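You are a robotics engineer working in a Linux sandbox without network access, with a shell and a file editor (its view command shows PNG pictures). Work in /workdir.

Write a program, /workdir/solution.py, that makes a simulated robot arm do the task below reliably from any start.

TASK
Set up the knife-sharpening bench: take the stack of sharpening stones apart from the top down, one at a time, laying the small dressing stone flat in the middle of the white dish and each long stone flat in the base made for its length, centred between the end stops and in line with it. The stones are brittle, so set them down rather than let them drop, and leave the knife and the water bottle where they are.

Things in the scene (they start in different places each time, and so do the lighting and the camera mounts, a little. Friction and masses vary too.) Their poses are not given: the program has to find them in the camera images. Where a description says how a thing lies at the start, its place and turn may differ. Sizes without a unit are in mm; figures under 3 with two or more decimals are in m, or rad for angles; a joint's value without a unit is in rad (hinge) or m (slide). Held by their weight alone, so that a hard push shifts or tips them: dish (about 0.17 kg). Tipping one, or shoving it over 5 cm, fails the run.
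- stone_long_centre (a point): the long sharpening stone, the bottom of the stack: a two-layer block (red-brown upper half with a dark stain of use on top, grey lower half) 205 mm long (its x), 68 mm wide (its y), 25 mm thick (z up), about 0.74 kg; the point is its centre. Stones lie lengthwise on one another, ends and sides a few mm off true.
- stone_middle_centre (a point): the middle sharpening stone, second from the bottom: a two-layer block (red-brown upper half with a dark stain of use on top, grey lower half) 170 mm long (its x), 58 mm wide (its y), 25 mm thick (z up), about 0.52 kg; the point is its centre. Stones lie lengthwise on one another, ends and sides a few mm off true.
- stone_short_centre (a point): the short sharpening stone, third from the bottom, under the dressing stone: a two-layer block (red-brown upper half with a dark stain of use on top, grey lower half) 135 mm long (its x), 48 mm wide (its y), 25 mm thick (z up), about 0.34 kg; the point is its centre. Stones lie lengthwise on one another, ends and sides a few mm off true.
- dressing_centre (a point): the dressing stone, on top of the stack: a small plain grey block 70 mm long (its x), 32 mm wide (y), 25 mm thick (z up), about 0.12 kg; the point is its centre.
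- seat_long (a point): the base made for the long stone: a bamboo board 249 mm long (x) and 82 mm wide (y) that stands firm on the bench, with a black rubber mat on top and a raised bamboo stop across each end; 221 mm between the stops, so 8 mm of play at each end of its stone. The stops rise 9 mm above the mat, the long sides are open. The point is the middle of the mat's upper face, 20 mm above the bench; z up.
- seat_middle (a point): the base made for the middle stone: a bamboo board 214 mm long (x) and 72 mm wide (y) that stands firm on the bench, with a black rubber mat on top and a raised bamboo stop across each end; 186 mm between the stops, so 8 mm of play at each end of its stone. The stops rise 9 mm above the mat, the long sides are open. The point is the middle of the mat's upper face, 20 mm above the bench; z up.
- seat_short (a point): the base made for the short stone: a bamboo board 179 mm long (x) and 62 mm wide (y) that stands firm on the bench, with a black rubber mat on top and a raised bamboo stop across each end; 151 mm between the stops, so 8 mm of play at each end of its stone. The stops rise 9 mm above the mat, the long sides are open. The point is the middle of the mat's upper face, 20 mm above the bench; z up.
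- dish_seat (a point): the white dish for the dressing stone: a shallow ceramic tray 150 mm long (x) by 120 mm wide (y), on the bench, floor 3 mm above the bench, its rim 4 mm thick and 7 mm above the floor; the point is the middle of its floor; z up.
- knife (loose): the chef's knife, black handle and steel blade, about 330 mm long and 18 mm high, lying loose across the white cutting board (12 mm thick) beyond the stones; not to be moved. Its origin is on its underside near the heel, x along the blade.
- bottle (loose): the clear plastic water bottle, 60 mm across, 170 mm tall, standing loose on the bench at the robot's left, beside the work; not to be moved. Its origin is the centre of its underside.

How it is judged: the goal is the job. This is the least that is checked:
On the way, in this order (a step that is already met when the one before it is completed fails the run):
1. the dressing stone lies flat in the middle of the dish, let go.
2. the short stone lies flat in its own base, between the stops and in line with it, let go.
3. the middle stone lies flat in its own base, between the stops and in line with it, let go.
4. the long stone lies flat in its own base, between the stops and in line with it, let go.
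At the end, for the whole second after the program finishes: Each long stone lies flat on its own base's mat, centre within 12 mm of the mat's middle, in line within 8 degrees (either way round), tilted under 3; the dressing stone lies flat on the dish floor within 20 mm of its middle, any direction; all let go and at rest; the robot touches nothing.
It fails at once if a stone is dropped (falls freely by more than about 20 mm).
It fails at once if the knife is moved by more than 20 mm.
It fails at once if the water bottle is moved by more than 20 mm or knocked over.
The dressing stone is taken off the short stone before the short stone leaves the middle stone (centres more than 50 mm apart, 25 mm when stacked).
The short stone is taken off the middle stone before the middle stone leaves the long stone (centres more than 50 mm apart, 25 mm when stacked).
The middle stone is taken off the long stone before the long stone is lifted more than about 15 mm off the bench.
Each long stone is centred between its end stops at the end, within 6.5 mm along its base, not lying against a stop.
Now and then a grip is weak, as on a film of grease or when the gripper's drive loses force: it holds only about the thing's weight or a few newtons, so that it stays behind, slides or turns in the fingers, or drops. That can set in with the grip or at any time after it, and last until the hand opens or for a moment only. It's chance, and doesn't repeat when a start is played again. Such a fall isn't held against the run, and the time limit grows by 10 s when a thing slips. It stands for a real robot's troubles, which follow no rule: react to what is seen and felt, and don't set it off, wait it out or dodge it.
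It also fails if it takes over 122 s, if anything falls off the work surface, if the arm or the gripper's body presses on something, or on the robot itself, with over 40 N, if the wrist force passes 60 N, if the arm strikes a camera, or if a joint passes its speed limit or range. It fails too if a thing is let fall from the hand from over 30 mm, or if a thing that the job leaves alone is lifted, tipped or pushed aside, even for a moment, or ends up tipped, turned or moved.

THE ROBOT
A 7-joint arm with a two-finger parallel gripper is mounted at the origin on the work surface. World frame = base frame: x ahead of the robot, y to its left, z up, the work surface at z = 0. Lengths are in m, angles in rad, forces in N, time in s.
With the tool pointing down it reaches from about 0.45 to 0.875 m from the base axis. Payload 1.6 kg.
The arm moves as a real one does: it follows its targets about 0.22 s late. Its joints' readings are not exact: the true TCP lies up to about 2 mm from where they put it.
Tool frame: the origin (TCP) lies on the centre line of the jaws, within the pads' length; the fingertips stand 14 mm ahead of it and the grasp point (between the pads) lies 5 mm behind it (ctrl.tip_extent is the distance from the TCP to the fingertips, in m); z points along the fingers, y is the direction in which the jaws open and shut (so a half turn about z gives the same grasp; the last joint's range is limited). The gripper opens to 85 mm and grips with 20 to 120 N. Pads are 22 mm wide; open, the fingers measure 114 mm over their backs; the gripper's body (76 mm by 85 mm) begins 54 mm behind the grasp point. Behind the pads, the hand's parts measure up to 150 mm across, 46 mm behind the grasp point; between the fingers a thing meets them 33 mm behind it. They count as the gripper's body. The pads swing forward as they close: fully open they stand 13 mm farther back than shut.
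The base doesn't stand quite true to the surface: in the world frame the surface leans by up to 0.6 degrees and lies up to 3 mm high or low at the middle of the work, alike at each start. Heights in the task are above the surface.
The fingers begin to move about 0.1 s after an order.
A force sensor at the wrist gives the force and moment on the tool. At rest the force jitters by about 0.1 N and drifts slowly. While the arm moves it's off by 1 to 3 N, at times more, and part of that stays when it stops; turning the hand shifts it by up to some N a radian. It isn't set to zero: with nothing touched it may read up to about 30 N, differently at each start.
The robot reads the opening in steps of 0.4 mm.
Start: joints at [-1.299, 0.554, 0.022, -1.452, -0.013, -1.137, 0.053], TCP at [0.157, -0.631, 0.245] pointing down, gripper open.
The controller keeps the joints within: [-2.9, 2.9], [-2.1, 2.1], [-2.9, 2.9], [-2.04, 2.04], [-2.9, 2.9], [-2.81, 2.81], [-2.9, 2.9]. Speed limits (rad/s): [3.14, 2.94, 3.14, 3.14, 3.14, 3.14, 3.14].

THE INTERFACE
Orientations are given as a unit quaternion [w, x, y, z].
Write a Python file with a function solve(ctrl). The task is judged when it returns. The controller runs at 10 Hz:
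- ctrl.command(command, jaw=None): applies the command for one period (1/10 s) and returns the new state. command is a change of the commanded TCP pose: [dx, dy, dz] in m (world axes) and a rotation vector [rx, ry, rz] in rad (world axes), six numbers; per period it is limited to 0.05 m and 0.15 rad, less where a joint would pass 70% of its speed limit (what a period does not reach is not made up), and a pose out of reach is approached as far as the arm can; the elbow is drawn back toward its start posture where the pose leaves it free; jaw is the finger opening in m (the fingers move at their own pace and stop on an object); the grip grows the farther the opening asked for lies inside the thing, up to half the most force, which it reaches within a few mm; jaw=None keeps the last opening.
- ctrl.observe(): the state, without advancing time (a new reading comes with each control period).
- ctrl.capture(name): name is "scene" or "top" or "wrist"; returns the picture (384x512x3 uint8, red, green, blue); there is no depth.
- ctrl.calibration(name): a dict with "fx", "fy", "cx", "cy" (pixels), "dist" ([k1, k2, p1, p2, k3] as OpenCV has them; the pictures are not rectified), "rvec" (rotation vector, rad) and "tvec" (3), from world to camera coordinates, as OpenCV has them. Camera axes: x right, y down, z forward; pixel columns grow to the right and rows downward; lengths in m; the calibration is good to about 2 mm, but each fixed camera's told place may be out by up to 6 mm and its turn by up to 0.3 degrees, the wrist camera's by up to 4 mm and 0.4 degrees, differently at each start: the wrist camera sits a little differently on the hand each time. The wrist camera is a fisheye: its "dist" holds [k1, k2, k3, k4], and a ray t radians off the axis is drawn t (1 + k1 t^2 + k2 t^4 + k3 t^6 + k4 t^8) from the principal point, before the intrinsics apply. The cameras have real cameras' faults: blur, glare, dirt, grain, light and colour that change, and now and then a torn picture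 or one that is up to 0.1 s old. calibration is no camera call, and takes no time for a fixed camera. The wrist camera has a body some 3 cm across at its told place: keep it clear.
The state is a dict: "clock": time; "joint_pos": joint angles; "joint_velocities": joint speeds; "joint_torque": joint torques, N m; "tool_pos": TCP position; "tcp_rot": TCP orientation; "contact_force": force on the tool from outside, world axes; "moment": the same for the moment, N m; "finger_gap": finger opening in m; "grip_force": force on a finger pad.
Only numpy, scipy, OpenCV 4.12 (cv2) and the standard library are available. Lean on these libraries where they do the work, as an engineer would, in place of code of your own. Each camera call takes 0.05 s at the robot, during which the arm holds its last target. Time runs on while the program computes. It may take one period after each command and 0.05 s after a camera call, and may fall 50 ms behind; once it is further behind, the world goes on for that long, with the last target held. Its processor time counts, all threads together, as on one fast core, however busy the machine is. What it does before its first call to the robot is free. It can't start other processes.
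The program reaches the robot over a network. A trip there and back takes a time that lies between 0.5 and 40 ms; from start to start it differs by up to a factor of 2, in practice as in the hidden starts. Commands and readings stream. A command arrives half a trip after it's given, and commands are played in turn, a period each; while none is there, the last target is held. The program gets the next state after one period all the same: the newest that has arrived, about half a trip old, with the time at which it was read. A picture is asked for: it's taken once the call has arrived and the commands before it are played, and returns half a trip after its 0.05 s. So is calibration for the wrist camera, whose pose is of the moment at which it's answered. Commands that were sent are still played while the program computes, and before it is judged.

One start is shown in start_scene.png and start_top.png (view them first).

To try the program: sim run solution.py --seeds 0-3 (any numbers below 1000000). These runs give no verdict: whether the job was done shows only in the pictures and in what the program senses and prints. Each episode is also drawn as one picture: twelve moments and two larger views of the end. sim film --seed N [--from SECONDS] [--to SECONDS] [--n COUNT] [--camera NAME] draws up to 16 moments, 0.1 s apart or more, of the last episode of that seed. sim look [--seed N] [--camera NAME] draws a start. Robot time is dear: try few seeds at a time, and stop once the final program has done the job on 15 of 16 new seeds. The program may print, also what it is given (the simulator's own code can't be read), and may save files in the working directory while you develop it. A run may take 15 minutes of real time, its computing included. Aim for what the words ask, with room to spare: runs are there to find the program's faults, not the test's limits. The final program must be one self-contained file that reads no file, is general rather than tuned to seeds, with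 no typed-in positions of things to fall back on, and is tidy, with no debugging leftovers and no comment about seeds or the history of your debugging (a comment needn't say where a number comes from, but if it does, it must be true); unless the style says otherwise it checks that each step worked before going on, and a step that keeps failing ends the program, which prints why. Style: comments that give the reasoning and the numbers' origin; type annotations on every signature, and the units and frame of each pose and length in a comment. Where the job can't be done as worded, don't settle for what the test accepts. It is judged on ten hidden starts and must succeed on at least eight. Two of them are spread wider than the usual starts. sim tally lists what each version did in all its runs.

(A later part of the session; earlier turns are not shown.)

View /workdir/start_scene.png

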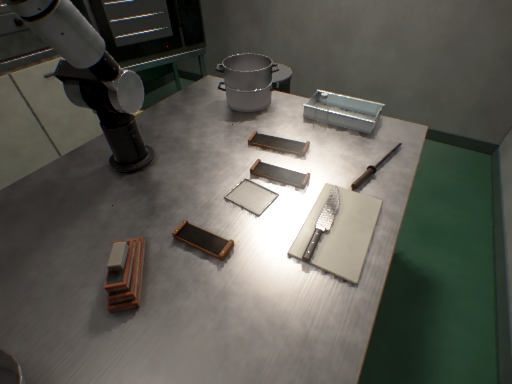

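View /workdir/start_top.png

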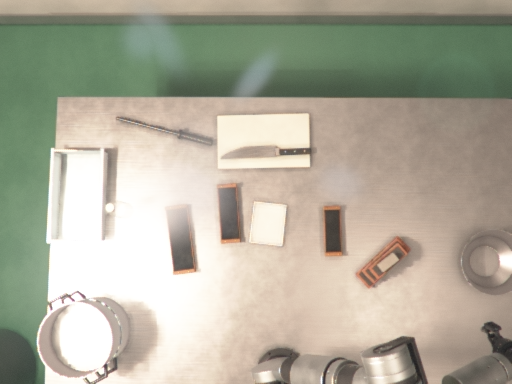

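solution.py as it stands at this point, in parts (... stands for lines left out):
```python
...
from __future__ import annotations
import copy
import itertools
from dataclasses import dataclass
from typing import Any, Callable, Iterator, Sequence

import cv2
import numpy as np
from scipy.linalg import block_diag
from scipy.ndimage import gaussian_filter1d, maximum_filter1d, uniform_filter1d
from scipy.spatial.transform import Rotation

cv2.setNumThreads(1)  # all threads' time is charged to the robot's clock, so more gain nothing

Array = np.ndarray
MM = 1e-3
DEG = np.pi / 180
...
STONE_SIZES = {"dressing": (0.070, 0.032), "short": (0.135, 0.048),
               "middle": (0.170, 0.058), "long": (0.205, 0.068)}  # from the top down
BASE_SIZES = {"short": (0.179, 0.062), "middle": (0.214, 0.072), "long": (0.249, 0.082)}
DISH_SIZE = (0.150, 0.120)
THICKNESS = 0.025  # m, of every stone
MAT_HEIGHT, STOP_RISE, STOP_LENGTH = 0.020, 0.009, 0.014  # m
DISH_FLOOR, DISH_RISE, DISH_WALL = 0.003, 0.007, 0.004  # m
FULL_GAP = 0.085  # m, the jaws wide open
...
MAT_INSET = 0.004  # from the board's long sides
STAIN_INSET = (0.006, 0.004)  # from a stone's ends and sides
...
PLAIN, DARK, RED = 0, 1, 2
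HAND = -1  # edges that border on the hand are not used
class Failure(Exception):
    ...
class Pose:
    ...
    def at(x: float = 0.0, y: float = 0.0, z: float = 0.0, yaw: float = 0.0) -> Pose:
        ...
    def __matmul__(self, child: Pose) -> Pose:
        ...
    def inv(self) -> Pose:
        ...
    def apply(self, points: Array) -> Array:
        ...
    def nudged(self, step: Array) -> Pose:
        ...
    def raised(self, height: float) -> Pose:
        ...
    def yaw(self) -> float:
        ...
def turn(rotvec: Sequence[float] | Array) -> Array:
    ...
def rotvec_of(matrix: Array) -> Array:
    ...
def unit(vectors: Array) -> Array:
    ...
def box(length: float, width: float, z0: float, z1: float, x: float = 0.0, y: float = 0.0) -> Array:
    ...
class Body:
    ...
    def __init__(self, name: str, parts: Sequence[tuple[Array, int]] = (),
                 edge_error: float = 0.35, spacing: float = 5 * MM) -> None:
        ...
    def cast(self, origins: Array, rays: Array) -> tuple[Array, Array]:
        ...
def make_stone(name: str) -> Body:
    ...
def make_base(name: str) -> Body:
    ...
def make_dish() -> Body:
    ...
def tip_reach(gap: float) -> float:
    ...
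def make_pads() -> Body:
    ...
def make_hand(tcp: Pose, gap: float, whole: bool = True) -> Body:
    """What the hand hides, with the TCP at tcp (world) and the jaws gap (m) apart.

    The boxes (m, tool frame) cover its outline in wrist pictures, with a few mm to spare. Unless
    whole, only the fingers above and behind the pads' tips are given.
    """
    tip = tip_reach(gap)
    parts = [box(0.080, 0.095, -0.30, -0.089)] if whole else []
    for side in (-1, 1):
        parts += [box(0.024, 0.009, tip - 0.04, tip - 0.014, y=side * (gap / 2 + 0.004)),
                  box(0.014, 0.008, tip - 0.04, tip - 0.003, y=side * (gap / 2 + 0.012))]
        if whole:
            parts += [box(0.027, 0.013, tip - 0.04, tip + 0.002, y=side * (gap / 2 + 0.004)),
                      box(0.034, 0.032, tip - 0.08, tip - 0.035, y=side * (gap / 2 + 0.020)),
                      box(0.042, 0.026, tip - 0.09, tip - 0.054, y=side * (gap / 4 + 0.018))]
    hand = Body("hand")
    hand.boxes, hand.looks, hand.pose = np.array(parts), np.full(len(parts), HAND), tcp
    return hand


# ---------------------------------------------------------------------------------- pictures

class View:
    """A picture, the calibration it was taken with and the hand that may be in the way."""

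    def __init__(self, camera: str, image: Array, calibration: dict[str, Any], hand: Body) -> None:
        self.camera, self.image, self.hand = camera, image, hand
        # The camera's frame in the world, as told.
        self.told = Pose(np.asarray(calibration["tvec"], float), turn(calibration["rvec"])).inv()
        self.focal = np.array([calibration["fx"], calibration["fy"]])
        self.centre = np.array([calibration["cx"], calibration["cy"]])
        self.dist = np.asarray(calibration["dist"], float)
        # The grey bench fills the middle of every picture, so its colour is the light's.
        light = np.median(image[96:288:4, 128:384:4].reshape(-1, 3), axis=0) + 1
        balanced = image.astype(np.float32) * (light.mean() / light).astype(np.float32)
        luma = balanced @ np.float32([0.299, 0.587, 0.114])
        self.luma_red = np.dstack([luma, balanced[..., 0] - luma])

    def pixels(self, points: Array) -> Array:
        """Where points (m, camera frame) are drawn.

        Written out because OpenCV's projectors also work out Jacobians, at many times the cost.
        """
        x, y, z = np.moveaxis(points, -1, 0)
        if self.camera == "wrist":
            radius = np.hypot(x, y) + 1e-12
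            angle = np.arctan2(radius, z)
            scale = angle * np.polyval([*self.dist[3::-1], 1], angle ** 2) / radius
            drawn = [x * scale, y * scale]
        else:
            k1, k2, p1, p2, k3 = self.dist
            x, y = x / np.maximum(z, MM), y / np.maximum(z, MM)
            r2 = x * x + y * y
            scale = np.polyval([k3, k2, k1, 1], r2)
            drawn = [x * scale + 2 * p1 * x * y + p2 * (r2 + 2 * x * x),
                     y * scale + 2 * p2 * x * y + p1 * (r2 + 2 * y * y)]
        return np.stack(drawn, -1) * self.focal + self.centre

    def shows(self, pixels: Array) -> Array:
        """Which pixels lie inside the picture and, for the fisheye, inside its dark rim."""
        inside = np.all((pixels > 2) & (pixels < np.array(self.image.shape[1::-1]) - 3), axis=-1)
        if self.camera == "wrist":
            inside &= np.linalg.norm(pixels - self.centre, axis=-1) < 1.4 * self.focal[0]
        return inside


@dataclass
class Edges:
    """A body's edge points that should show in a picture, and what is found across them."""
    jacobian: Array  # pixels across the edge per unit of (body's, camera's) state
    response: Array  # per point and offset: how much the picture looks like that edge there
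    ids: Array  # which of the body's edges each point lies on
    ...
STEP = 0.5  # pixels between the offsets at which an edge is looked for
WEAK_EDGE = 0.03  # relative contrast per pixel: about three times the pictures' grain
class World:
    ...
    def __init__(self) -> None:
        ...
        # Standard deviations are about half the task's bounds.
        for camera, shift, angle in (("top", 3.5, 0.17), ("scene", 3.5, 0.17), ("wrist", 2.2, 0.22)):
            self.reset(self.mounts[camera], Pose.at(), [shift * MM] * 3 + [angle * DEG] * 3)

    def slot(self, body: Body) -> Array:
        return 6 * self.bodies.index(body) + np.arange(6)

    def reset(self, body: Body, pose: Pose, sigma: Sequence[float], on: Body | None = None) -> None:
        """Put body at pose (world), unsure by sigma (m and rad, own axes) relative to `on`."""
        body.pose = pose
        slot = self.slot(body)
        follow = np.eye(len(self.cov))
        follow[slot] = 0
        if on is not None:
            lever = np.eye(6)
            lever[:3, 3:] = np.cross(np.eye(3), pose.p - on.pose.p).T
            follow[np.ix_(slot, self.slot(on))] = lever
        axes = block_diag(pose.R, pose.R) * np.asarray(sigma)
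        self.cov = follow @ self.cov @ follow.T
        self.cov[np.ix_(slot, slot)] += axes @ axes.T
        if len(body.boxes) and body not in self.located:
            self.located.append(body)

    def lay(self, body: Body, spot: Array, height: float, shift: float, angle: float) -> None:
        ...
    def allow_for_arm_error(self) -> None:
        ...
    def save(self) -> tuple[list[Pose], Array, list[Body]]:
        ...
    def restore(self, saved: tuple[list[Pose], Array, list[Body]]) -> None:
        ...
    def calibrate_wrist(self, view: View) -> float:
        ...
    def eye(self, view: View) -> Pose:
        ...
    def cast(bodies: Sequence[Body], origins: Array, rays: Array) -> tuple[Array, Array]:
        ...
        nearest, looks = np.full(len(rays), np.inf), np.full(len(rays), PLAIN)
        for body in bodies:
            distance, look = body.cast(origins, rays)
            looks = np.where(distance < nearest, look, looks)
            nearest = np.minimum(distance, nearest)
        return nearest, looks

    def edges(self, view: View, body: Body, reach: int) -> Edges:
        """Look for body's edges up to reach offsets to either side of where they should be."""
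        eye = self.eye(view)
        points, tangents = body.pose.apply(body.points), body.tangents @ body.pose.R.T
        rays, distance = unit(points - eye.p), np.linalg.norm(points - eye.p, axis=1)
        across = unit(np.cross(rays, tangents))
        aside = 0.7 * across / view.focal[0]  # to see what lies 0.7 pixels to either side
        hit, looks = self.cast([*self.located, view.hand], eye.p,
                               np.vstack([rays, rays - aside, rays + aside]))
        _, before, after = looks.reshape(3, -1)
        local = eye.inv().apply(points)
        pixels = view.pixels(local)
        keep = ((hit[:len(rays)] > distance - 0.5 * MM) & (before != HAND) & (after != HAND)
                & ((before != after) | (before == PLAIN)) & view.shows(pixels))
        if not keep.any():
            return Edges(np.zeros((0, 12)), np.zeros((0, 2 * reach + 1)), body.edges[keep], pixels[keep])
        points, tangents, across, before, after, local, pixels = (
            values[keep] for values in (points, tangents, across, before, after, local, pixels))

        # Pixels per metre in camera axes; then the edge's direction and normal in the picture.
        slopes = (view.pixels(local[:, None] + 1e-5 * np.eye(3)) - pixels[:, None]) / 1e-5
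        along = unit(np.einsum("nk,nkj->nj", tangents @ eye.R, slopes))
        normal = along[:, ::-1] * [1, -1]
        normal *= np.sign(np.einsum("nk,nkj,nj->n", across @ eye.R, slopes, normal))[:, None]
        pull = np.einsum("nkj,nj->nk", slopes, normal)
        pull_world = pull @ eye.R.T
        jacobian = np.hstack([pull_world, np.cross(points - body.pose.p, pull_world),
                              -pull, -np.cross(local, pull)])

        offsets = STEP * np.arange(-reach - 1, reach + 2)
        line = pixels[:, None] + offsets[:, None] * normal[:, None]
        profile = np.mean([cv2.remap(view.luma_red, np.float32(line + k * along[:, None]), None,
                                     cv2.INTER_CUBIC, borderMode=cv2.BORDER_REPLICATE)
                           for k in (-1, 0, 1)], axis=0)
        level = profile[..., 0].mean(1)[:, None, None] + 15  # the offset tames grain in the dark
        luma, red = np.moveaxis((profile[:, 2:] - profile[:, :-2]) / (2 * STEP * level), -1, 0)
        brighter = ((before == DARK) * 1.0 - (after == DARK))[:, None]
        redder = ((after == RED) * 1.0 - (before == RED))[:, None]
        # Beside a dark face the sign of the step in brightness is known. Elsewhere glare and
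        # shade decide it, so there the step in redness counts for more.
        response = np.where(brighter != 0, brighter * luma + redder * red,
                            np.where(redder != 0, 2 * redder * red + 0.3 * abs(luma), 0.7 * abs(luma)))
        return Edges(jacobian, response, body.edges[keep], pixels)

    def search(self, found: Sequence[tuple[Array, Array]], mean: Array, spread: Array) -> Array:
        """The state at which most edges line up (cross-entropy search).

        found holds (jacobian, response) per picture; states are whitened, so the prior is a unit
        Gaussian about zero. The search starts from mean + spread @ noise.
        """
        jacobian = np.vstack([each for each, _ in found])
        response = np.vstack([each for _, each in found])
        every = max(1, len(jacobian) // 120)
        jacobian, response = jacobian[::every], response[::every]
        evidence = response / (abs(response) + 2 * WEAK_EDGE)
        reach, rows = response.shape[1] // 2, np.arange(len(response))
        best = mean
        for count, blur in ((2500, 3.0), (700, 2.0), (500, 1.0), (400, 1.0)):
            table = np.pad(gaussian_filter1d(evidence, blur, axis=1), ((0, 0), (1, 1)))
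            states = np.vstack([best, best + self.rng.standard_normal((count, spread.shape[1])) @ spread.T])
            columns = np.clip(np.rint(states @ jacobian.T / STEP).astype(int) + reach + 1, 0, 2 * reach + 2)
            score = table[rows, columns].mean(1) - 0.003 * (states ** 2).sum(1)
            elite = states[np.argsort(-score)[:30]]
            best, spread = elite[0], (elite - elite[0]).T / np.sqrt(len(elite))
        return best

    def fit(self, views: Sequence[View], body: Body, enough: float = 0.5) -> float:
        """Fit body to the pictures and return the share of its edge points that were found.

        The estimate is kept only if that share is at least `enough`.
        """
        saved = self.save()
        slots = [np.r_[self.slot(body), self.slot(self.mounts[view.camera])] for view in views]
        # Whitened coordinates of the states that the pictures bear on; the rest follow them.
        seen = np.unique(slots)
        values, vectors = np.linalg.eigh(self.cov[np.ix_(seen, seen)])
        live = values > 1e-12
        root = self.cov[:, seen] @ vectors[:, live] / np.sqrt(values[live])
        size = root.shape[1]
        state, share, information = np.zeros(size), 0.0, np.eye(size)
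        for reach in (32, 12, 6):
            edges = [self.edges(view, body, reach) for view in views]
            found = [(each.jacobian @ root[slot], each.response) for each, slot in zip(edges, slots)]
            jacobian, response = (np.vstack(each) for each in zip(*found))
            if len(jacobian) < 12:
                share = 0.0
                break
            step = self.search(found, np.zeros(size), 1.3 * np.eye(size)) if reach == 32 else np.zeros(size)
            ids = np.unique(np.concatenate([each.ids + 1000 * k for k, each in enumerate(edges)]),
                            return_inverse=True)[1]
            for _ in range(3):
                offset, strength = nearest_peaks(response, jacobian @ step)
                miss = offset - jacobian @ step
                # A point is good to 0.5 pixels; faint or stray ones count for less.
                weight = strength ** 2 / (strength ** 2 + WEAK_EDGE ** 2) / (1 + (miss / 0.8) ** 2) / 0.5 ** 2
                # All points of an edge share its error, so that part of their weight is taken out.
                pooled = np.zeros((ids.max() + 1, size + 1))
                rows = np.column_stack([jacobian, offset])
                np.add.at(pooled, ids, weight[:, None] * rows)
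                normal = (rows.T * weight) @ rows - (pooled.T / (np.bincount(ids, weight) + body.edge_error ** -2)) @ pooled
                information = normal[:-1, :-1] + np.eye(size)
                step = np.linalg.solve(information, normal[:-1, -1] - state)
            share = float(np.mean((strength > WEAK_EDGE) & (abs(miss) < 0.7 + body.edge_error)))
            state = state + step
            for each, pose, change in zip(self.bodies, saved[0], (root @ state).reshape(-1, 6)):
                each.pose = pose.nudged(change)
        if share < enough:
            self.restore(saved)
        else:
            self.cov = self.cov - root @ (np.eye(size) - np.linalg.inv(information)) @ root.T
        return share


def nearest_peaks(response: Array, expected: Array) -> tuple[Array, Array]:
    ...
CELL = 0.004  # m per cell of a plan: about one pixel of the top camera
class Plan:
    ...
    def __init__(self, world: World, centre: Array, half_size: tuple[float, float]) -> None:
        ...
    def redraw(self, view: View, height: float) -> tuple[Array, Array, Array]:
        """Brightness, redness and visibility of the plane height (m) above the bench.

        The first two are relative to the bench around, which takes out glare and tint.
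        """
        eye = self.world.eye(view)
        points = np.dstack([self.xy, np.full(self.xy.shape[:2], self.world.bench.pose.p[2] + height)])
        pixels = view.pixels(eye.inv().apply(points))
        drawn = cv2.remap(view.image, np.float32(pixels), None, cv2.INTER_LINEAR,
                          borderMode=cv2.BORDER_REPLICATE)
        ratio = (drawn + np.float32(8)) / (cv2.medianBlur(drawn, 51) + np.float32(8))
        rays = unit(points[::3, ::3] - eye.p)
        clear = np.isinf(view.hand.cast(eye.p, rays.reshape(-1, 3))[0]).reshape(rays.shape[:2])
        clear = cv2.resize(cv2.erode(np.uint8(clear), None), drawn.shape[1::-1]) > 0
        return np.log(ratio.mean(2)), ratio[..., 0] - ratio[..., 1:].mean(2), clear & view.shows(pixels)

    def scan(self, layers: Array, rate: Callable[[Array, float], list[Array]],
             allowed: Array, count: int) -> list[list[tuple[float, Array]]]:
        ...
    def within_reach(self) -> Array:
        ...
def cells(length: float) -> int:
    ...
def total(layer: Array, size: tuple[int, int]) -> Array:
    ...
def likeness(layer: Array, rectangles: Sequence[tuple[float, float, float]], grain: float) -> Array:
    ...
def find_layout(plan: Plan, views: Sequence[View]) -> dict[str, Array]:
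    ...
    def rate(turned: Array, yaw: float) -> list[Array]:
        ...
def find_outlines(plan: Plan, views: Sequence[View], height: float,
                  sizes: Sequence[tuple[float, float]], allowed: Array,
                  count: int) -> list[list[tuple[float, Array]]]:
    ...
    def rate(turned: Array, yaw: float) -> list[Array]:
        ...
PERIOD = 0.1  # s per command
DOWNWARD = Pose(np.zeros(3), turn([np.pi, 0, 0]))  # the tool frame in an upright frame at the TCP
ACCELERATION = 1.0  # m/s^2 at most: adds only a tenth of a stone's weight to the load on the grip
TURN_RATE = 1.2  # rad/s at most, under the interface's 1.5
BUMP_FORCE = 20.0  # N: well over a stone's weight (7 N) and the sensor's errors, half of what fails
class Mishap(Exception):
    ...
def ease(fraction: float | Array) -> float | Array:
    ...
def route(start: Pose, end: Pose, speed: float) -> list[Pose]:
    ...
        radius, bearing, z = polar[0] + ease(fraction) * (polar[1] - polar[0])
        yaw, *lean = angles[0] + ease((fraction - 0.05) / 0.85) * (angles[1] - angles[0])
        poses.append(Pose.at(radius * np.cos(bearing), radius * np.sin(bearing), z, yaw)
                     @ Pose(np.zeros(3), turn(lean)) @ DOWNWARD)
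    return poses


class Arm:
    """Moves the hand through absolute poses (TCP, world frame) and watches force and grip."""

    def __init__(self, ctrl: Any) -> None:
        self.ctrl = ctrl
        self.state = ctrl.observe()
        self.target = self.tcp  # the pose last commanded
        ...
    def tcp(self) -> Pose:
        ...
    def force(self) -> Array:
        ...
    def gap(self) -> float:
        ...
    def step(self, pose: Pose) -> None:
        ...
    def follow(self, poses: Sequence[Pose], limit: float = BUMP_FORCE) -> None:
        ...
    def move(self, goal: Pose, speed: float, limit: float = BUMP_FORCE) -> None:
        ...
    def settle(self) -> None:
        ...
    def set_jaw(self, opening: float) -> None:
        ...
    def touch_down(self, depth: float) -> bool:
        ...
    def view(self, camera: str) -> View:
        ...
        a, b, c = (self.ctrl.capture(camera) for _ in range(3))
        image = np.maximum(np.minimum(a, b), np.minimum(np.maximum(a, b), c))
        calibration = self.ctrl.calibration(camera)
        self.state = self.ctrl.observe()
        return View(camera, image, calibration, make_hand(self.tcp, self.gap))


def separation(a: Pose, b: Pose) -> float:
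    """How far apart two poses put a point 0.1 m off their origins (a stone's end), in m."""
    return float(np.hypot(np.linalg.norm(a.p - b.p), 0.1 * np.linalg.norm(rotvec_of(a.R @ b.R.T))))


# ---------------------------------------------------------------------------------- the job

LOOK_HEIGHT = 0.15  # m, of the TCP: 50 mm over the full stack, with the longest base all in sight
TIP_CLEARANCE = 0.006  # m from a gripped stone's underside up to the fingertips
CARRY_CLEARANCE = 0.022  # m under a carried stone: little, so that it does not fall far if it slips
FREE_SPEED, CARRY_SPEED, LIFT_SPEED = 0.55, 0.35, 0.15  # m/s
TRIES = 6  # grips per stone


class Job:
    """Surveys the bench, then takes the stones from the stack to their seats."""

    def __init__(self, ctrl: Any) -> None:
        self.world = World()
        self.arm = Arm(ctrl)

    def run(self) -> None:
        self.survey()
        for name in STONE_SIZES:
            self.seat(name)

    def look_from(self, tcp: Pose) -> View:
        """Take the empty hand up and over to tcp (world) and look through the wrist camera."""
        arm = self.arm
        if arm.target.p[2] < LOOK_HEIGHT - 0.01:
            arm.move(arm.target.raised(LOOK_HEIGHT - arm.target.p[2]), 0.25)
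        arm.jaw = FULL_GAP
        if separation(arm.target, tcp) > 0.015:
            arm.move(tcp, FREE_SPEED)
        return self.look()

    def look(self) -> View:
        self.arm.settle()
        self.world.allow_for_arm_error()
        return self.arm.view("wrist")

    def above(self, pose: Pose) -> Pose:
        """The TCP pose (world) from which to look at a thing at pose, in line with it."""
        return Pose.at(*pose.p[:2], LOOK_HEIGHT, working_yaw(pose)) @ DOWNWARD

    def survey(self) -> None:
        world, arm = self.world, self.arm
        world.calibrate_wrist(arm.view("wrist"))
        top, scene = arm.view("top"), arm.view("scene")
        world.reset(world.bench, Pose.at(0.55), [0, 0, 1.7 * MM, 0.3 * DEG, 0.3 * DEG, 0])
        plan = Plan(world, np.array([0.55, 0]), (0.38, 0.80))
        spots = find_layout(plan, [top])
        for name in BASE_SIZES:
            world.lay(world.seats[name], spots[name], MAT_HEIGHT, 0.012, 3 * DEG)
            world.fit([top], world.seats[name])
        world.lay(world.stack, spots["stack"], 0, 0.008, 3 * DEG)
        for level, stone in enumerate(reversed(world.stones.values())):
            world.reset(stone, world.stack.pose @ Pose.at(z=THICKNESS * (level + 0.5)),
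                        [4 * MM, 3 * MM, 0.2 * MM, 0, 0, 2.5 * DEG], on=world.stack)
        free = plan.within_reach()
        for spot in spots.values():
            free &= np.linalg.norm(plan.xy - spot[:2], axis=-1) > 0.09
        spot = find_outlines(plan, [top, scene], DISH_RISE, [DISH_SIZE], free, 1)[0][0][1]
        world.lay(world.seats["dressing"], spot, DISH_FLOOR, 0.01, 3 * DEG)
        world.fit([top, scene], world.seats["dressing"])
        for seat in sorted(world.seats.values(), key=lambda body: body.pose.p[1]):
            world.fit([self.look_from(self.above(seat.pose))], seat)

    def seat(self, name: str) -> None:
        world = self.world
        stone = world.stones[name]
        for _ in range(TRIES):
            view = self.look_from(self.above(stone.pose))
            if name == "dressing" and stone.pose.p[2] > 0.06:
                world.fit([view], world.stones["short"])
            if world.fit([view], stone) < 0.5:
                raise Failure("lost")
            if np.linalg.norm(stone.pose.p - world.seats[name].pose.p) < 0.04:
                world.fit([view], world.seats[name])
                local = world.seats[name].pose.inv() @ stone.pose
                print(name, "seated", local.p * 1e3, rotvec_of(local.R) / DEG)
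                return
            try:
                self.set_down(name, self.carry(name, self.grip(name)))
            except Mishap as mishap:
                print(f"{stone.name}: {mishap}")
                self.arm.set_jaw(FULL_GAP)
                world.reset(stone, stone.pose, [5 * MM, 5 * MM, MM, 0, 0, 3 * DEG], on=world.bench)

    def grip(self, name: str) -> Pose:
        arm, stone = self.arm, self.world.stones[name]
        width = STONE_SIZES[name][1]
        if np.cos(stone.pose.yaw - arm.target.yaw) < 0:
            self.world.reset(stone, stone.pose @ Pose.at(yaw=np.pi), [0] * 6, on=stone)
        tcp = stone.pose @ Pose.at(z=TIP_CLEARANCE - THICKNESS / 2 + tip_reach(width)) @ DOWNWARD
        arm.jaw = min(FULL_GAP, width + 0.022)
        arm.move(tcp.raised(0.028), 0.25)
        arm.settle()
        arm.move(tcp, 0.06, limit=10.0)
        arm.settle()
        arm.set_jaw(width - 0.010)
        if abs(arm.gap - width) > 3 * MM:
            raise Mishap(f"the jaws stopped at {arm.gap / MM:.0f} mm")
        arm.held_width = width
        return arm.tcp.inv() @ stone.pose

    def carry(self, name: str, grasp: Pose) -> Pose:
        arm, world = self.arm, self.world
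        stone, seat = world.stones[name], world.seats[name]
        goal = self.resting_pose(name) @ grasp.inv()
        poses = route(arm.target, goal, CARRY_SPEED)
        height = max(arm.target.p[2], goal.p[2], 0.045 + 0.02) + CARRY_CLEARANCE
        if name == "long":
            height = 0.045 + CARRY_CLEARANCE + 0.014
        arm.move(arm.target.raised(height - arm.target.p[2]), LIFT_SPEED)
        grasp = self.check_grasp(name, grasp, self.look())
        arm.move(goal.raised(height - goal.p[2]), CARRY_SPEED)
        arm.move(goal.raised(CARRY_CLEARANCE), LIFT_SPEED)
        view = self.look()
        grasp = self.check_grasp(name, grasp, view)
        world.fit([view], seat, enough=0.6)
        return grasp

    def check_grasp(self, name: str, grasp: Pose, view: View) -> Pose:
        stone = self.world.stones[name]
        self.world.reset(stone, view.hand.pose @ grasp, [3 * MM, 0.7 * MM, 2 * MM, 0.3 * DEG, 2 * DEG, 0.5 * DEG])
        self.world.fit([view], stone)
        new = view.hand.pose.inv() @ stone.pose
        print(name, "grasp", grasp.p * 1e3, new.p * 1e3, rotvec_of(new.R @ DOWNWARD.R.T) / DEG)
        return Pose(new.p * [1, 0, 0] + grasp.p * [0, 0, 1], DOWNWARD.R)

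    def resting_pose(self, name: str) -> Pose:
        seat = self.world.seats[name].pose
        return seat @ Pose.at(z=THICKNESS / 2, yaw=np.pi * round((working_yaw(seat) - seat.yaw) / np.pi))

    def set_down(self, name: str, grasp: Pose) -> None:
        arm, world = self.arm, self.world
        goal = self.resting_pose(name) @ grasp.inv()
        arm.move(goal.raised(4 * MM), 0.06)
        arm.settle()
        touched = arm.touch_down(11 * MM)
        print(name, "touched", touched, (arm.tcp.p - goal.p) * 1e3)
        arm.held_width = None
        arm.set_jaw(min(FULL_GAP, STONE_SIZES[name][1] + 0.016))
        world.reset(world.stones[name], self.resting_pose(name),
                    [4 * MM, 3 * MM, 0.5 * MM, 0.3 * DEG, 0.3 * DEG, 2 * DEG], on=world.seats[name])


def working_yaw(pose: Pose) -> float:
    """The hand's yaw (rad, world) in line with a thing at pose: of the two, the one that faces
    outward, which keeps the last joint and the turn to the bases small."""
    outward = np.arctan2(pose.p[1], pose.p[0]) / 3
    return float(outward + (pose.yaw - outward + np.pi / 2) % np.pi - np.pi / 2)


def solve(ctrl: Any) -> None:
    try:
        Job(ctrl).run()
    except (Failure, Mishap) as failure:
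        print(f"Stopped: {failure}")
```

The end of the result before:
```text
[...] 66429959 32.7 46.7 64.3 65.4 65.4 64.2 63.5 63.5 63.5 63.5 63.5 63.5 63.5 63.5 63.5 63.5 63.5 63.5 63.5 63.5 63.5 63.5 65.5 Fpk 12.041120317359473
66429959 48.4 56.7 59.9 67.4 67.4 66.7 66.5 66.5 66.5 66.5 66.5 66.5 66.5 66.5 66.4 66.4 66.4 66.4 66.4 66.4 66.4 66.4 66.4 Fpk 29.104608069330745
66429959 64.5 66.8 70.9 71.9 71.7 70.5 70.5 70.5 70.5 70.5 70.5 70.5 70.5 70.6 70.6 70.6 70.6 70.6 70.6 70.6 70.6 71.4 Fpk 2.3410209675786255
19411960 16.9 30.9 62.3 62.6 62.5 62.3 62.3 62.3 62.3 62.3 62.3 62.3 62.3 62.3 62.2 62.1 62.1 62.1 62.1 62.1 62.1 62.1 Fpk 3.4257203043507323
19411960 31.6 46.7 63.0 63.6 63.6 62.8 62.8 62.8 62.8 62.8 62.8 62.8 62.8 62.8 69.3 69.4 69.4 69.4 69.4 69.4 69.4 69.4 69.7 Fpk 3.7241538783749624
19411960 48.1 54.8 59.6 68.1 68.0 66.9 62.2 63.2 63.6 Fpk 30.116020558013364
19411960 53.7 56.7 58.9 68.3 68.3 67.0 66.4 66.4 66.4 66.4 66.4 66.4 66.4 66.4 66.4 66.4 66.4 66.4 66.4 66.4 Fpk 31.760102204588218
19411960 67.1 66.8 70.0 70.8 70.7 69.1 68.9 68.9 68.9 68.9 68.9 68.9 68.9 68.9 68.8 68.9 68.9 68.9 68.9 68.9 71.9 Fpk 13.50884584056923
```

```bash
cd /workdir; python - <<'E'
s=open('dev/part1.py').read()
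# terrain, explained-edge mask, evidence
s=s.replace('''    def edges(self, view: View, body: Body, reach: int)''','''    def terrain(self, points: Array, without: Body) -> Array:
        """World z (m) of the highest known surface at the points' x, y, leaving one body out."""
        flat = points.reshape(-1, 3)
        others = [body for body in self.located if body is not without]
        depth, _ = self.cast(others, flat * [1, 1, 0] + [0, 0, 1], np.tile([0.0, 0.0, -1.0], (len(flat), 1)))
        bench = flat[:, 2] - self.bench.pose.inv().apply(flat)[:, 2]
        return np.maximum(1 - depth, bench).reshape(points.shape[:-1])

    def edges(self, view: View, body: Body, reach: int)''')
s=s.replace('''        self.luma_red = np.dstack([luma, balanced[..., 0] - luma])
''','''        self.luma_red = np.dstack([luma, balanced[..., 0] - luma])
        self.novel = np.ones_like(luma)  # a search sets this to 0 along the edges of known things
''')
s=s.replace('''        return Edges(jacobian, response, body.edges[keep], pixels)
''','''        novel = cv2.remap(view.novel, np.float32(line[:, 1:-1]), None, cv2.INTER_LINEAR)
        return Edges(jacobian, response, novel, body.edges[keep], pixels)
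''')
s=s.replace('''    ids: Array  # which''','''    novel: Array  # per point and offset: 0 where a known thing has an edge, else 1
    ids: Array  # which''')
s=s.replace("            return Edges(np.zeros((0, 12)), np.zeros((0, 2 * reach + 1)), body.edges[keep], pixels[keep])",
"            nothing = np.zeros((0, 2 * reach + 1))\n            return Edges(np.zeros((0, 12)), nothing, nothing, body.edges[keep], pixels[keep])")
s=s.replace('''            step = self.search(found, np.zeros(size), 1.3 * np.eye(size)) if reach == 32 else np.zeros(size)
''','''            step = np.zeros(size)
            if reach == 32:
                step = self.search(jacobian, response * np.vstack([each.novel for each in edges]))
''')
a=s.index("    def search("); b=s.index("        every = max(1")
s=s[:a]+'''    def search(self, jacobian: Array, response: Array) -> Array:
        """The state at which most edges line up, by cross-entropy search.

        States are whitened here: the prior is a unit Gaussian about zero.
        """
'''+s[b:]
s=s.replace("        best = mean\n","        best, spread = np.zeros(jacobian.shape[1]), 1.3 * np.eye(jacobian.shape[1])\n")
s=s.replace('''            found = [(each.jacobian @ root[slot], each.response) for each, slot in zip(edges, slots)]
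            jacobian, response = (np.vstack(each) for each in zip(*found))
''','''            jacobian = np.vstack([each.jacobian @ root[slot] for each, slot in zip(edges, slots)])
            response = np.vstack([each.response for each in edges])
''')
s=s.replace('''        """Brightness, redness and visibility of the plane height (m) above the bench.

        The first two are relative to the bench around, which takes out glare and tint.''','''        """Brightness, redness and weight (0 if unseen) of the plane height (m) above the bench.

        The first two are relative to the bench around, which takes out glare and tint.''')
s=s.replace('''        return np.log(ratio.mean(2)), ratio[..., 0] - ratio[..., 1:].mean(2), clear & view.shows(pixels)''',
'''        weight = cv2.remap(view.novel, np.float32(pixels), None, cv2.INTER_LINEAR) * (clear & view.shows(pixels))
        return np.log(ratio.mean(2)), ratio[..., 0] - ratio[..., 1:].mean(2), weight''')
s+='''

def grid(length: float, width: float, spacing: float) -> Array:
    """Points (m) at most spacing apart that cover a rectangle about the origin, in the plane z = 0."""
    x, y = (np.linspace(-side / 2, side / 2, int(side / spacing) + 2) for side in (length, width))
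    return np.array(list(itertools.product(x, y, [0.0])))


def find_stone(world: World, views: Sequence[View], name: str, radius: float) -> bool:
    """Search for a stone within radius (m) of its estimate, however it lies; true if found.

    Outlines at several heights suggest poses. Each is fitted with all six degrees of freedom, and
    the one that best explains the edges that no known thing accounts for wins.
    """
    raise NotImplementedError
'''
open('dev/part1.py','w').write(s)

s=open('dev/part2.py').read()
a=s.index("class Arm:")
s=s[:a]+'''def separation(a: Pose, b: Pose) -> float:
    """How far apart two poses put a point 0.1 m off their origins (a stone's end), in m."""
    return float(np.hypot(np.linalg.norm(a.p - b.p), 0.1 * np.linalg.norm(rotvec_of(a.R @ b.R.T))))


class Arm:
    """Moves the hand through absolute poses (TCP, world frame) and watches force and grip."""

    def __init__(self, ctrl: Any) -> None:
        self.ctrl = ctrl
        self.state = ctrl.observe()
        self.target = self.tcp  # the pose last commanded
        self.jaw = FULL_GAP  # m, the opening last commanded
        self.held_gap: float | None = None  # m, the opening on the stone in the hand
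        self.force_zero = np.array(self.state["contact_force"])  # N, world axes

    @property
    def tcp(self) -> Pose:
        """The pose (world) that the joints report."""
        w, x, y, z = self.state["tcp_rot"]
        return Pose(np.array(self.state["tool_pos"]), Rotation.from_quat([x, y, z, w]).as_matrix())

    @property
    def force(self) -> Array:
        """The change in the force from outside since the last picture (N, world axes)."""
        return self.state["contact_force"] - self.force_zero

    @property
    def gap(self) -> float:
        """The jaws' opening, m."""
        return float(self.state["finger_gap"])

    def step(self, pose: Pose) -> None:
        """Command pose for one period; a stone that has left the hand is a mishap."""
        change = np.r_[pose.p - self.target.p, rotvec_of(pose.R @ self.target.R.T)]
        self.state, self.target = self.ctrl.command(change, self.jaw), pose
        if self.held_gap is not None and self.gap < self.held_gap - 3 * MM:
            self.held_gap = None
            raise Mishap("it slipped out of the fingers")

    def follow(self, poses: Sequence[Pose], limit: float = BUMP_FORCE) -> None:
        """Command the poses in turn; on a force over limit (N), back off."""
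        for pose in poses:
            self.step(pose)
            if np.linalg.norm(self.force) > limit:
                self.step(self.tcp.nudged(np.r_[3 * MM * unit(self.force), 0, 0, 0]))
                raise Mishap("the hand bumped into something")

    def move(self, goal: Pose, speed: float, limit: float = BUMP_FORCE) -> None:
        """Head for goal at up to speed (m/s); returns while the arm is still catching up."""
        self.follow(route(self.target, goal, speed), limit)

    def settle(self) -> None:
        """Wait until the hand stands still, then make up what the controller left out."""
        goal = self.target
        for _ in range(4):
            for waited in range(15):
                before = self.tcp
                self.follow([self.target])
                if waited >= 2 and separation(before, self.tcp) < 0.6 * MM:
                    break
            if separation(goal, self.tcp) < 2.5 * MM:  # joint friction leaves up to 1.5 mm
                return
            self.target = self.tcp
            self.move(goal, 0.08)
        self.target = self.tcp
        raise Mishap(f"the arm cannot reach {np.round(goal.p, 3)}")

    def set_jaw(self, opening: float) -> None:
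        """Ask for opening (m) and wait until the fingers have stopped."""
        self.jaw = opening
        for waited in range(15):
            before = self.gap
            self.step(self.target)
            if waited >= 2 and abs(self.gap - before) < 0.5 * MM:
                return

    def close_on(self, width: float) -> None:
        """Grip a stone width (m) wide, slowly at the last: shutting at full pace jolts it with 30 N."""
        for inside in (-3, -2, 0, 2, 4):
            self.jaw = width - inside * MM
            self.step(self.target)
        self.set_jaw(width - 9 * MM)
        if abs(self.gap - width) > 4 * MM:
            raise Mishap(f"the jaws stopped at {self.gap / MM:.0f} mm, not {width / MM:.0f}")
        if self.state["grip_force"] < 30:  # N, half of what a sound grip gives
            raise Mishap(f"the grip came to only {self.state['grip_force']:.0f} N")
        self.held_gap = self.gap

    def touch_down(self, depth: float) -> bool:
        """Creep down by up to depth (m); true if the hand or its stone met a support."""
        start, unloaded = self.target, self.force[2]
        # Contact is stiff, some 15 N/mm, and the arm lags 0.22 s: 5 mm/s keeps the press under 20 N.
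        for down in np.arange(0.5 * MM, depth, 0.5 * MM):
            self.step(start.raised(-down))
            if self.force[2] - unloaded > 2.0:  # N; at this pace the reading wanders by 0.5
                self.step(start.raised(1.5 * MM - down))
                return True
        return False

    def view(self, camera: str) -> View:
        """The median of three pictures, which is free of tears and has less grain.

        The hand is at rest and clear of things for a picture, so the force is zeroed too.
        """
        a, b, c = (self.ctrl.capture(camera) for _ in range(3))
        image = np.maximum(np.minimum(a, b), np.minimum(np.maximum(a, b), c))
        calibration = self.ctrl.calibration(camera)
        self.state = self.ctrl.observe()
        self.force_zero = np.array(self.state["contact_force"])
        return View(camera, image, calibration, make_hand(self.tcp, self.gap))


# ---------------------------------------------------------------------------------- grasps

def working_yaw(pose: Pose) -> float:
    """The hand's yaw (rad, world) in line with a thing at pose (world).

    Of the two it is the one that faces outward, which keeps the last joint well inside its range.
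    """
    outward = np.arctan2(pose.p[1], pose.p[0]) / 3
    return float(outward + (pose.yaw - outward + np.pi / 2) % np.pi - np.pi / 2)


def facing_out(pose: Pose) -> Pose:
    """pose (world), turned end for end if need be, so that its x axis has the working yaw."""
    return pose if np.cos(pose.yaw - working_yaw(pose)) > 0 else pose @ Pose.at(yaw=np.pi)


def rolled(angle: float) -> Pose:
    """A frame turned by angle (rad) about its parent's x axis."""
    return Pose(np.zeros(3), turn([angle, 0, 0]))


def pitched(angle: float) -> Pose:
    """A frame turned by angle (rad) about its parent's y axis."""
    return Pose(np.zeros(3), turn([0, angle, 0]))


def quarter_turns(pose: Pose) -> int:
    """Quarter turns about its length that bring the z axis of pose (world) nearest to upright."""
    return int(np.argmax([(pose @ rolled(k * np.pi / 2)).R[2, 2] for k in range(4)]))


def hand_underside(gap: float) -> Array:
    """Points (m, tool frame) where the hand would first touch something, jaws gap (m) apart.

    The sizes are the task's, with 2 mm to spare sideways.
    """
    tip = tip_reach(gap)
    # Half the span along the tool's x, distance outward from the pad's face, and z.
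    finger = [(0.012, 0.001, tip), (0.012, 0.009, tip), (0.009, 0.0165, tip - 0.006),
              (0.016, 0.022, tip - 0.033), (0.020, 0.035, -0.051)]
    points = [[along * half, side * (gap / 2 + out), z]
              for half, out, z in finger for along in (-1, 0, 1) for side in (-1, 1)]
    return np.vstack([points, grid(0.080, 0.089, 0.05) + [0, 0, -0.059]])


@dataclass
class Grasp:
    """Where and how to take a stone."""
    tcp: Pose  # world frame
    width: float  # m, of the stone between the pads
    opening: float  # m, of the jaws on the way in


def plan_grasp(world: World, name: str) -> Grasp:
    """The deepest, most central grasp across a stone that leaves the hand clear of other things.

    On the stack or in a seat the first one tried will do; the rest are for a fallen stone.
    """
    stone, (length, width), height = world.stones[name], STONE_SIZES[name], THICKNESS
    turns = quarter_turns(stone.pose)
    if turns % 2:
        width, height = height, width
    frame = facing_out(stone.pose @ rolled(turns * np.pi / 2))
    level = np.arctan2(frame.R[2, 0], frame.R[2, 2])  # the pitch that takes out the stone's own
    # Each choice is a cost and a value: the pads' depth on the stone (m), the offset along it (m),
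    # the jaws' spare opening (m) and the hand's pitch on the stone (rad).
    depths = [(0, 0.0205), (1, 0.017), (2, 0.014), (4, 0.011), (7, 0.008), (11, 0.0055), (15, 0.004)]
    offsets = [((abs(x) / 0.012) ** 1.5, x) for x in (0, 0.012, -0.012, 0.025, -0.025, 0.04, -0.04)
               if abs(x) < length / 2 - 0.015]
    spares = [(0, 0.020), (1, 0.012), (3, 0.007)]
    pitches = [(0, 0.0), (2, level)] if abs(level) > 3 * DEG else [(0, 0.0)]
    for choice in sorted(itertools.product(depths, offsets, spares, pitches),
                         key=lambda each: sum(cost for cost, _ in each)):
        depth, offset, spare, pitch = (value for _, value in choice)
        opening = min(FULL_GAP, width + spare)
        tcp = (frame @ Pose.at(offset, 0, height / 2 - depth) @ pitched(pitch)
               @ Pose.at(z=tip_reach(width)) @ DOWNWARD)
        points = tcp.apply(np.vstack([hand_underside(opening), hand_underside(width)]))
        room = (points[:, 2] - world.terrain(points, without=stone)).min()
        if room > min(2.5 * MM, 0.2 * depth) and can_lean(tcp):
            return Grasp(tcp, width, opening)
    raise Failure(f"there is no room for the fingers beside the {stone.name}")


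def can_lean(tcp: Pose) -> bool:
    """Whether the hand's lean at tcp (world) keeps the wrist out of the zone the elbow cannot fold to.

    Fitted to the joint readings, the wrist lies 0.294 m behind the TCP, and near the bench it
    comes no closer than about 0.41 m to the base axis.
    """
    wrist = tcp.apply(np.array([0, 0, -0.294]))
    return bool(np.hypot(*wrist[:2]) > min(0.42, np.hypot(*tcp.p[:2]) - 0.015))


# ---------------------------------------------------------------------------------- the job

LOOK_HEIGHT = 0.15  # m, of the TCP: 50 mm over the full stack, with the longest base all in sight
KNIFE_HEIGHT = 0.030  # m: the board's 12 mm and the knife's 18; stones are never carried lower
CARRY_CLEARANCE = 0.020  # m under a carried stone: little, so that it does not fall far if it slips
FREE_SPEED, CARRY_SPEED, LIFT_SPEED, NEAR_SPEED = 0.55, 0.33, 0.12, 0.06  # m/s
TRIES = 6  # grips per stone


class Job:
    """Surveys the bench, then takes the stones from the stack to their seats."""

    def __init__(self, ctrl: Any) -> None:
        self.world = World()
        self.arm = Arm(ctrl)
        self.to_do = list(STONE_SIZES)  # the stones not known to be seated, from the top down

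    def run(self) -> None:
        view = self.survey()
        while self.to_do:
            name = self.to_do.pop(0)
            self.seat(name, view)
            view = None

    # ------------------------------------------------------------------ looking

    def look(self) -> View:
        """A wrist picture from where the hand is heading."""
        self.arm.settle()
        self.world.allow_for_arm_error()
        return self.arm.view("wrist")

    def look_at(self, pose: Pose, aside: float = 0.0) -> View:
        """Take the empty hand over a thing at pose (world), or aside (m) across it, and look."""
        arm = self.arm
        tcp = Pose.at(*pose.p[:2], LOOK_HEIGHT, working_yaw(pose)) @ Pose.at(y=aside) @ DOWNWARD
        tcp.p[:2] *= max(1, 0.44 / np.hypot(*tcp.p[:2]))  # m; nearer in, the elbow swings far out
        if arm.target.p[2] < LOOK_HEIGHT - 0.01:
            arm.move(arm.target.raised(LOOK_HEIGHT - arm.target.p[2]), 0.25)
        arm.jaw = FULL_GAP
        if separation(arm.target, tcp) > 0.025:
            arm.move(tcp, FREE_SPEED)
        return self.look()

    def survey(self) -> View:
        """Find the bases, the stack and the dish; returns the last picture, of the stack."""
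        world, arm = self.world, self.arm
        calibrated = world.calibrate_wrist(arm.view("wrist"))
        views = [arm.view("top"), arm.view("scene")]
        world.reset(world.bench, Pose.at(0.55), [0, 0, 1.7 * MM, 0.3 * DEG, 0.3 * DEG, 0])
        plan = Plan(world, np.array([0.55, 0]), (0.38, 0.80))
        spots = find_layout(plan, views[:1])
        for name in BASE_SIZES:
            world.lay(world.seats[name], spots[name], MAT_HEIGHT, 0.012, 3 * DEG)
            world.fit(views[:1], world.seats[name])
        world.lay(world.stack, spots["stack"], 0, 0.008, 3 * DEG)
        for level, stone in enumerate(reversed(world.stones.values())):
            world.reset(stone, world.stack.pose @ Pose.at(z=THICKNESS * (level + 0.5)),
                        [4 * MM, 3 * MM, 0.2 * MM, 0, 0, 2.5 * DEG], on=world.stack)
        for name in sorted(BASE_SIZES, key=lambda each: spots[each][1]):
            views.append(self.look_at(world.seats[name].pose))
            if world.fit(views[-1:], world.seats[name]) < 0.5:
                raise Failure(f"the {name} base is not where the top camera shows it")
            world.fit(views[1:2], world.seats[name])
        views.append(self.look_at(world.stack.pose))
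        world.fit(views[-1:], world.stones["short"])
        free = plan.within_reach()
        for spot in spots.values():
            free &= np.linalg.norm(plan.xy - spot[:2], axis=-1) > 0.09
        found = find_outlines(plan, views, DISH_RISE, [DISH_SIZE], free, 2)[0]
        print('dish', found[0][0], found[1][0])
        world.lay(world.seats["dressing"], found[0][1], DISH_FLOOR, 0.006, 3 * DEG)
        world.fit(views, world.seats["dressing"])
        return views[-1]

    def locate(self, name: str, view: View | None, lost: bool) -> View:
        """Fit a stone where it should be or, if it is lost or not there, search around."""
        world, stone = self.world, self.world.stones[name]
        view = view or self.look_at(stone.pose)
        if not lost and world.fit([view], stone, enough=0.75) >= 0.75:
            return view
        return self.search(name, view)

    def search(self, name: str, view: View) -> View:
        world, stone = self.world, self.world.stones[name]
        views = [view, self.look_at(stone.pose, 0.07 if stone.pose.p[1] < 0 else -0.07), self.arm.view("scene")]
        if not find_stone(world, views, name, 0.1):
            raise Failure("lost")
        return view

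    # ------------------------------------------------------------------ handling

    def seat(self, name: str, view: View | None) -> None:
        """Put a stone in its seat, and go on until it is seen to lie well there."""
        stone, lost, trouble = self.world.stones[name], False, ""
        for attempt in range(TRIES + 1):
            view = self.locate(name, view, lost)
            if self.is_seated(name, view):
                return
            if attempt == TRIES:
                raise Failure(f"the {stone.name} is not seated after {TRIES} grips: {trouble}")
            try:
                hold = self.grip(name)
                hold = self.carry(name, hold)
                self.set_down(name, hold)
                lost, trouble = False, "it lies off centre"
            except Mishap as mishap:
                lost, trouble = True, str(mishap)
                print(f"{stone.name}: {trouble}")
                self.recover(name)
            view = None

    def is_seated(self, name: str, view: View) -> bool:
        """Whether a stone lies in its seat within about half the task's tolerances."""
        stone, seat = self.world.stones[name], self.world.seats[name]
        if np.linalg.norm(stone.pose.p - seat.pose.p) > 0.04:
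            return False
        self.world.fit([view], seat, enough=0.6)
        local = seat.pose.inv() @ stone.pose
        print(name, "seated", local.p * 1e3, rotvec_of(local.R) / DEG)
        flat = abs(local.R[2, 2]) > np.cos((12 if name == "dressing" else 2.5) * DEG)
        if name == "dressing":
            return bool(flat and np.hypot(*local.p[:2]) < 0.010)
        return bool(flat and abs(local.p[0]) < 3.5 * MM and abs(local.p[1]) < 5 * MM
                    and abs(local.R[1, 0]) < np.sin(3.5 * DEG))

    def grip(self, name: str) -> Pose:
        """Take hold of a stone; returns its pose in the tool frame."""
        arm = self.arm
        grasp = plan_grasp(self.world, name)
        clear = grasp.tcp @ Pose.at(z=-0.028)  # the fingertips just over the stone
        if separation(arm.target, clear.raised(arm.target.p[2] - clear.p[2])) > 0.03:
            arm.move(clear.raised(max(0, LOOK_HEIGHT - clear.p[2])), CARRY_SPEED)
        arm.jaw = grasp.opening
        arm.move(clear, 0.25)
        arm.settle()
        arm.move(grasp.tcp, NEAR_SPEED, limit=10.0)
        arm.settle()
        arm.close_on(grasp.width)
        hold = arm.tcp.inv() @ self.world.stones[name].pose
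        return Pose(hold.p * [1, 0, 1], hold.R)  # the jaws have centred it

    def carry(self, name: str, hold: Pose) -> Pose:
        """Lift a stone held at hold (tool frame) and take it over its seat; returns the hold then."""
        arm = self.arm
        way = self.low_road(name, hold)
        arm.move(arm.target.raised(way[0].p[2] - arm.target.p[2]), LIFT_SPEED)
        hold = self.check_hold(name, hold, self.look())
        way = self.low_road(name, hold)
        if way[0].p[2] > arm.target.p[2] + 4 * MM:  # it hangs lower than it did
            arm.move(way[0], LIFT_SPEED)
        arm.follow(way)
        arm.move(self.release_pose(name, hold).raised(CARRY_CLEARANCE), LIFT_SPEED)
        view = self.look()
        hold = self.check_hold(name, hold, view)
        self.world.fit([view], self.world.seats[name], enough=0.6)
        return hold

    def low_road(self, name: str, hold: Pose) -> list[Pose]:
        """TCP poses (world) that take a held stone to above its seat, just clear of what is under it."""
        stone, (length, width) = self.world.stones[name], STONE_SIZES[name]
        way = route(self.arm.target, self.release_pose(name, hold), CARRY_SPEED)
        corners = hold.apply(np.array(list(itertools.product(*zip(stone.boxes[0, 0], -stone.boxes[0, 0])))))
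        shadow = grid(length + 0.04, width + 0.06, 0.018) + hold.p  # with the fingers and a margin
        ground = self.world.terrain(np.array([tcp.apply(shadow) for tcp in way]), without=stone).max(1)
        hang = np.array([tcp.p[2] - tcp.apply(corners)[:, 2].min() for tcp in way])
        heights = np.maximum(ground, KNIFE_HEIGHT) + CARRY_CLEARANCE + hang
        # Widening each rise and then averaging over as many periods smooths it without cutting in.
        heights = uniform_filter1d(maximum_filter1d(heights, 5, mode="nearest"), 5, mode="nearest")
        return [tcp.raised(height - tcp.p[2]) for tcp, height in zip(way, heights)]

    def check_hold(self, name: str, hold: Pose, view: View) -> Pose:
        """The pose (tool frame) of the stone in the hand as the picture shows it, last known as hold."""
        world, stone, tcp = self.world, self.world.stones[name], view.hand.pose
        before = world.save()

        def fitted(guess: Pose, slide: float, swing: float) -> tuple[float, Pose]:
            # Between the pads it can only slide (m) along them and swing (rad) about the jaws' axis.
            world.restore(before)
            world.reset(stone, tcp @ guess, [slide, 0.6 * MM, slide, 0.3 * DEG, swing, 0.7 * DEG], axes=tcp.R)
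            return world.fit([view], stone), tcp.inv() @ stone.pose

        share, seen = fitted(hold, 3 * MM, 3 * DEG)
        if share < 0.85:
            guesses = [Pose(hold.p + [0, 0, 6 * MM], pitched(angle * DEG).R @ hold.R) for angle in (0, -12, 12, -25, 25)]
            share, seen = max([(share, seen)] + [fitted(guess, 5 * MM, 7 * DEG) for guess in guesses],
                              key=lambda each: each[0])
        swung = rotvec_of(seen.R @ hold.R.T)[1]
        # Less than 3.5 mm at the stone's end is within what one picture can tell.
        if abs(swung) * STONE_SIZES[name][0] / 2 < 3.5 * MM:
            share, seen = fitted(Pose(seen.p, hold.R), 2 * MM, 0.2 * DEG)
        else:
            share, seen = fitted(seen, 2 * MM, 2 * DEG)
        print(name, "hold", hold.p * 1e3, seen.p * 1e3, rotvec_of(seen.R @ hold.R.T) / DEG, round(swung / DEG, 1), round(share, 2))
        return seen

    def release_pose(self, name: str, hold: Pose) -> Pose:
        """The TCP pose (world) at which a stone held at hold (tool frame) lies in its seat."""
        resting = facing_out(self.world.seats[name].pose) @ Pose.at(z=THICKNESS / 2)
        as_held = DOWNWARD @ hold
        upright = hold @ rolled(quarter_turns(as_held) * np.pi / 2)
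        if upright.R[0, 0] < 0:
            upright = upright @ Pose.at(yaw=np.pi)
        return resting @ upright.inv()

    def set_down(self, name: str, hold: Pose) -> None:
        """Lower a stone held at hold (tool frame) until it is felt to rest, and let go."""
        arm, world = self.arm, self.world
        goal = self.release_pose(name, hold)
        arm.move(goal.raised(4 * MM), NEAR_SPEED, limit=12.0)
        arm.settle()
        touched = arm.touch_down(10 * MM)
        print(name, "touched", touched, (arm.tcp.p - goal.p) * 1e3)
        self.let_go()
        world.reset(world.stones[name], goal @ hold,
                    [4 * MM, 3 * MM, 0.5 * MM, 0.3 * DEG, 0.3 * DEG, 2 * DEG], on=world.seats[name])

    def let_go(self) -> None:
        """Open the jaws a little, so that they touch nothing beside the stone."""
        arm = self.arm
        arm.held_gap = None
        arm.set_jaw(min(FULL_GAP, arm.gap + 0.014))

    def recover(self, name: str) -> None:
        """Free the hand after a mishap and note where to look for the stone."""
        arm, world = self.arm, self.world
        tcp = arm.tcp
        self.let_go()
        world.stones[name].pose = Pose.at(*tcp.p[:2], THICKNESS / 2, tcp.yaw)


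def solve(ctrl: Any) -> None:
    try:
        Job(ctrl).run()
    except (Failure, Mishap) as failure:
        print(f"Stopped: {failure}")
'''
open('dev/part2.py','w').write(s)
s=open('dev/part1.py').read()
s=s.replace('''sigma: Sequence[float], on: Body | None = None) -> None:
        """Put body at pose (world), unsure by sigma (m and rad, own axes) relative to `on`."""''','''sigma: Sequence[float], on: Body | None = None,
              axes: Array | None = None) -> None:
        """Put body at pose (world), unsure by sigma (m and rad) relative to the body it lies on.

        sigma is along the body's own axes, unless others (world) are given.
        """''')
s=s.replace('''        axes = block_diag(pose.R, pose.R) * np.asarray(sigma)
''','''        spread = np.kron(np.eye(2), pose.R if axes is None else axes) * np.asarray(sigma)
''').replace("+= axes @ axes.T","+= spread @ spread.T").replace("from scipy.linalg import block_diag\n","")
open('dev/part1.py','w').write(s)
E
cat > dev/inj_collect.py <<'E'
# drop every stone somewhere in transit, record the search pictures, go on to the next
_rng=np.random.default_rng()
_follow=Arm.follow
def follow(self,poses,limit=BUMP_FORCE):
    if self.held_gap is not None and len(poses)>9 and np.linalg.norm(poses[0].p[:2]-poses[-1].p[:2])>.08:
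        k=int(len(poses)*_rng.uniform(.3,.8)); _follow(self,poses[:k],limit)
        self.jaw=self.gap+.004; self.held_gap=None
        _follow(self,poses[k:k+3],limit); raise Mishap('injected drop')
    _follow(self,poses,limit)
Arm.follow=follow
def search(self,name,view):
    world,stone=self.world,self.world.stones[name]
    views=[view,self.look_at(stone.pose,0.07 if stone.pose.p[1]<0 else -0.07),self.arm.view('scene'),self.arm.view('top')]
    b=world.save()
    LOG.append(('lost',[v.key for v in views],name,0,[(x.p,x.R) for x in b[0]],b[1],[x.name for x in b[2]]))
    world.located.remove(stone); raise StopIteration
Job.search=search
_seat=Job.seat
def seat(self,name,view):
    try: _seat(self,name,view)
    except StopIteration: pass
Job.seat=seat
E
cat > dev/build.sh <<'E'
cd /workdir; cat dev/part1.py dev/part2.py > solution.py
python - "$1" <<'P'
import sys
w=open('dev/wrap.py').read()
if sys.argv[1]: w=w.replace('#INJECT',open(sys.argv[1]).read())
open('dev/rec_inj.py' if sys.argv[1] else 'dev/rec.py','w').write(open('solution.py').read()+w)
P
E
sh dev/build.sh dev/inj_collect.py; sim run dev/rec_inj.py --seeds 4
```

```text
seed 4: ran (50.97 s, 1.47 s of it while the program computed)
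  peaks (forces smoothed over 0.04 s; joint_speed as a share of its limit): {'wrist_N': 22.86, 'joint_speed': 0.42}
  printed:
    [ 11.1] dish 0.5894800424575806 0.19246463477611542
    [ 14.9] dressing stone: the grip came to only 4 N
    [ 24.0] short hold [ 0.3 -0.   3.6] [ 0.3  0.8 -1.7] [ 0.  -0.1 -0.9] -1.0 0.86
    [ 25.3] short stone: injected drop
    [ 35.9] middle hold [ 0.2 -0.   1.8] [-0.5 -0.   3.9] [-0.  -0.   0.1] -0.2 0.96
    [ 37.1] middle stone: injected drop
    [ 45.7] long stone: the hand bumped into something
    fits padp:1.00 shob:1.00 midb:1.00 lonb:1.00 midb:0.79 midb:0.89 shob:0.79 shob:0.84 lonb:0.75 lonb:0.87 shos:0.88 disd:0.94 dres:0.97 shos:0.75 shos:0.86 shos:0.86 mids:0.99 mids:0.97 mids:0.96 lons:0.86
    log 08040769
seed 4 drawn, picture: /workdir/pics/film_21_4.png
1 run
```

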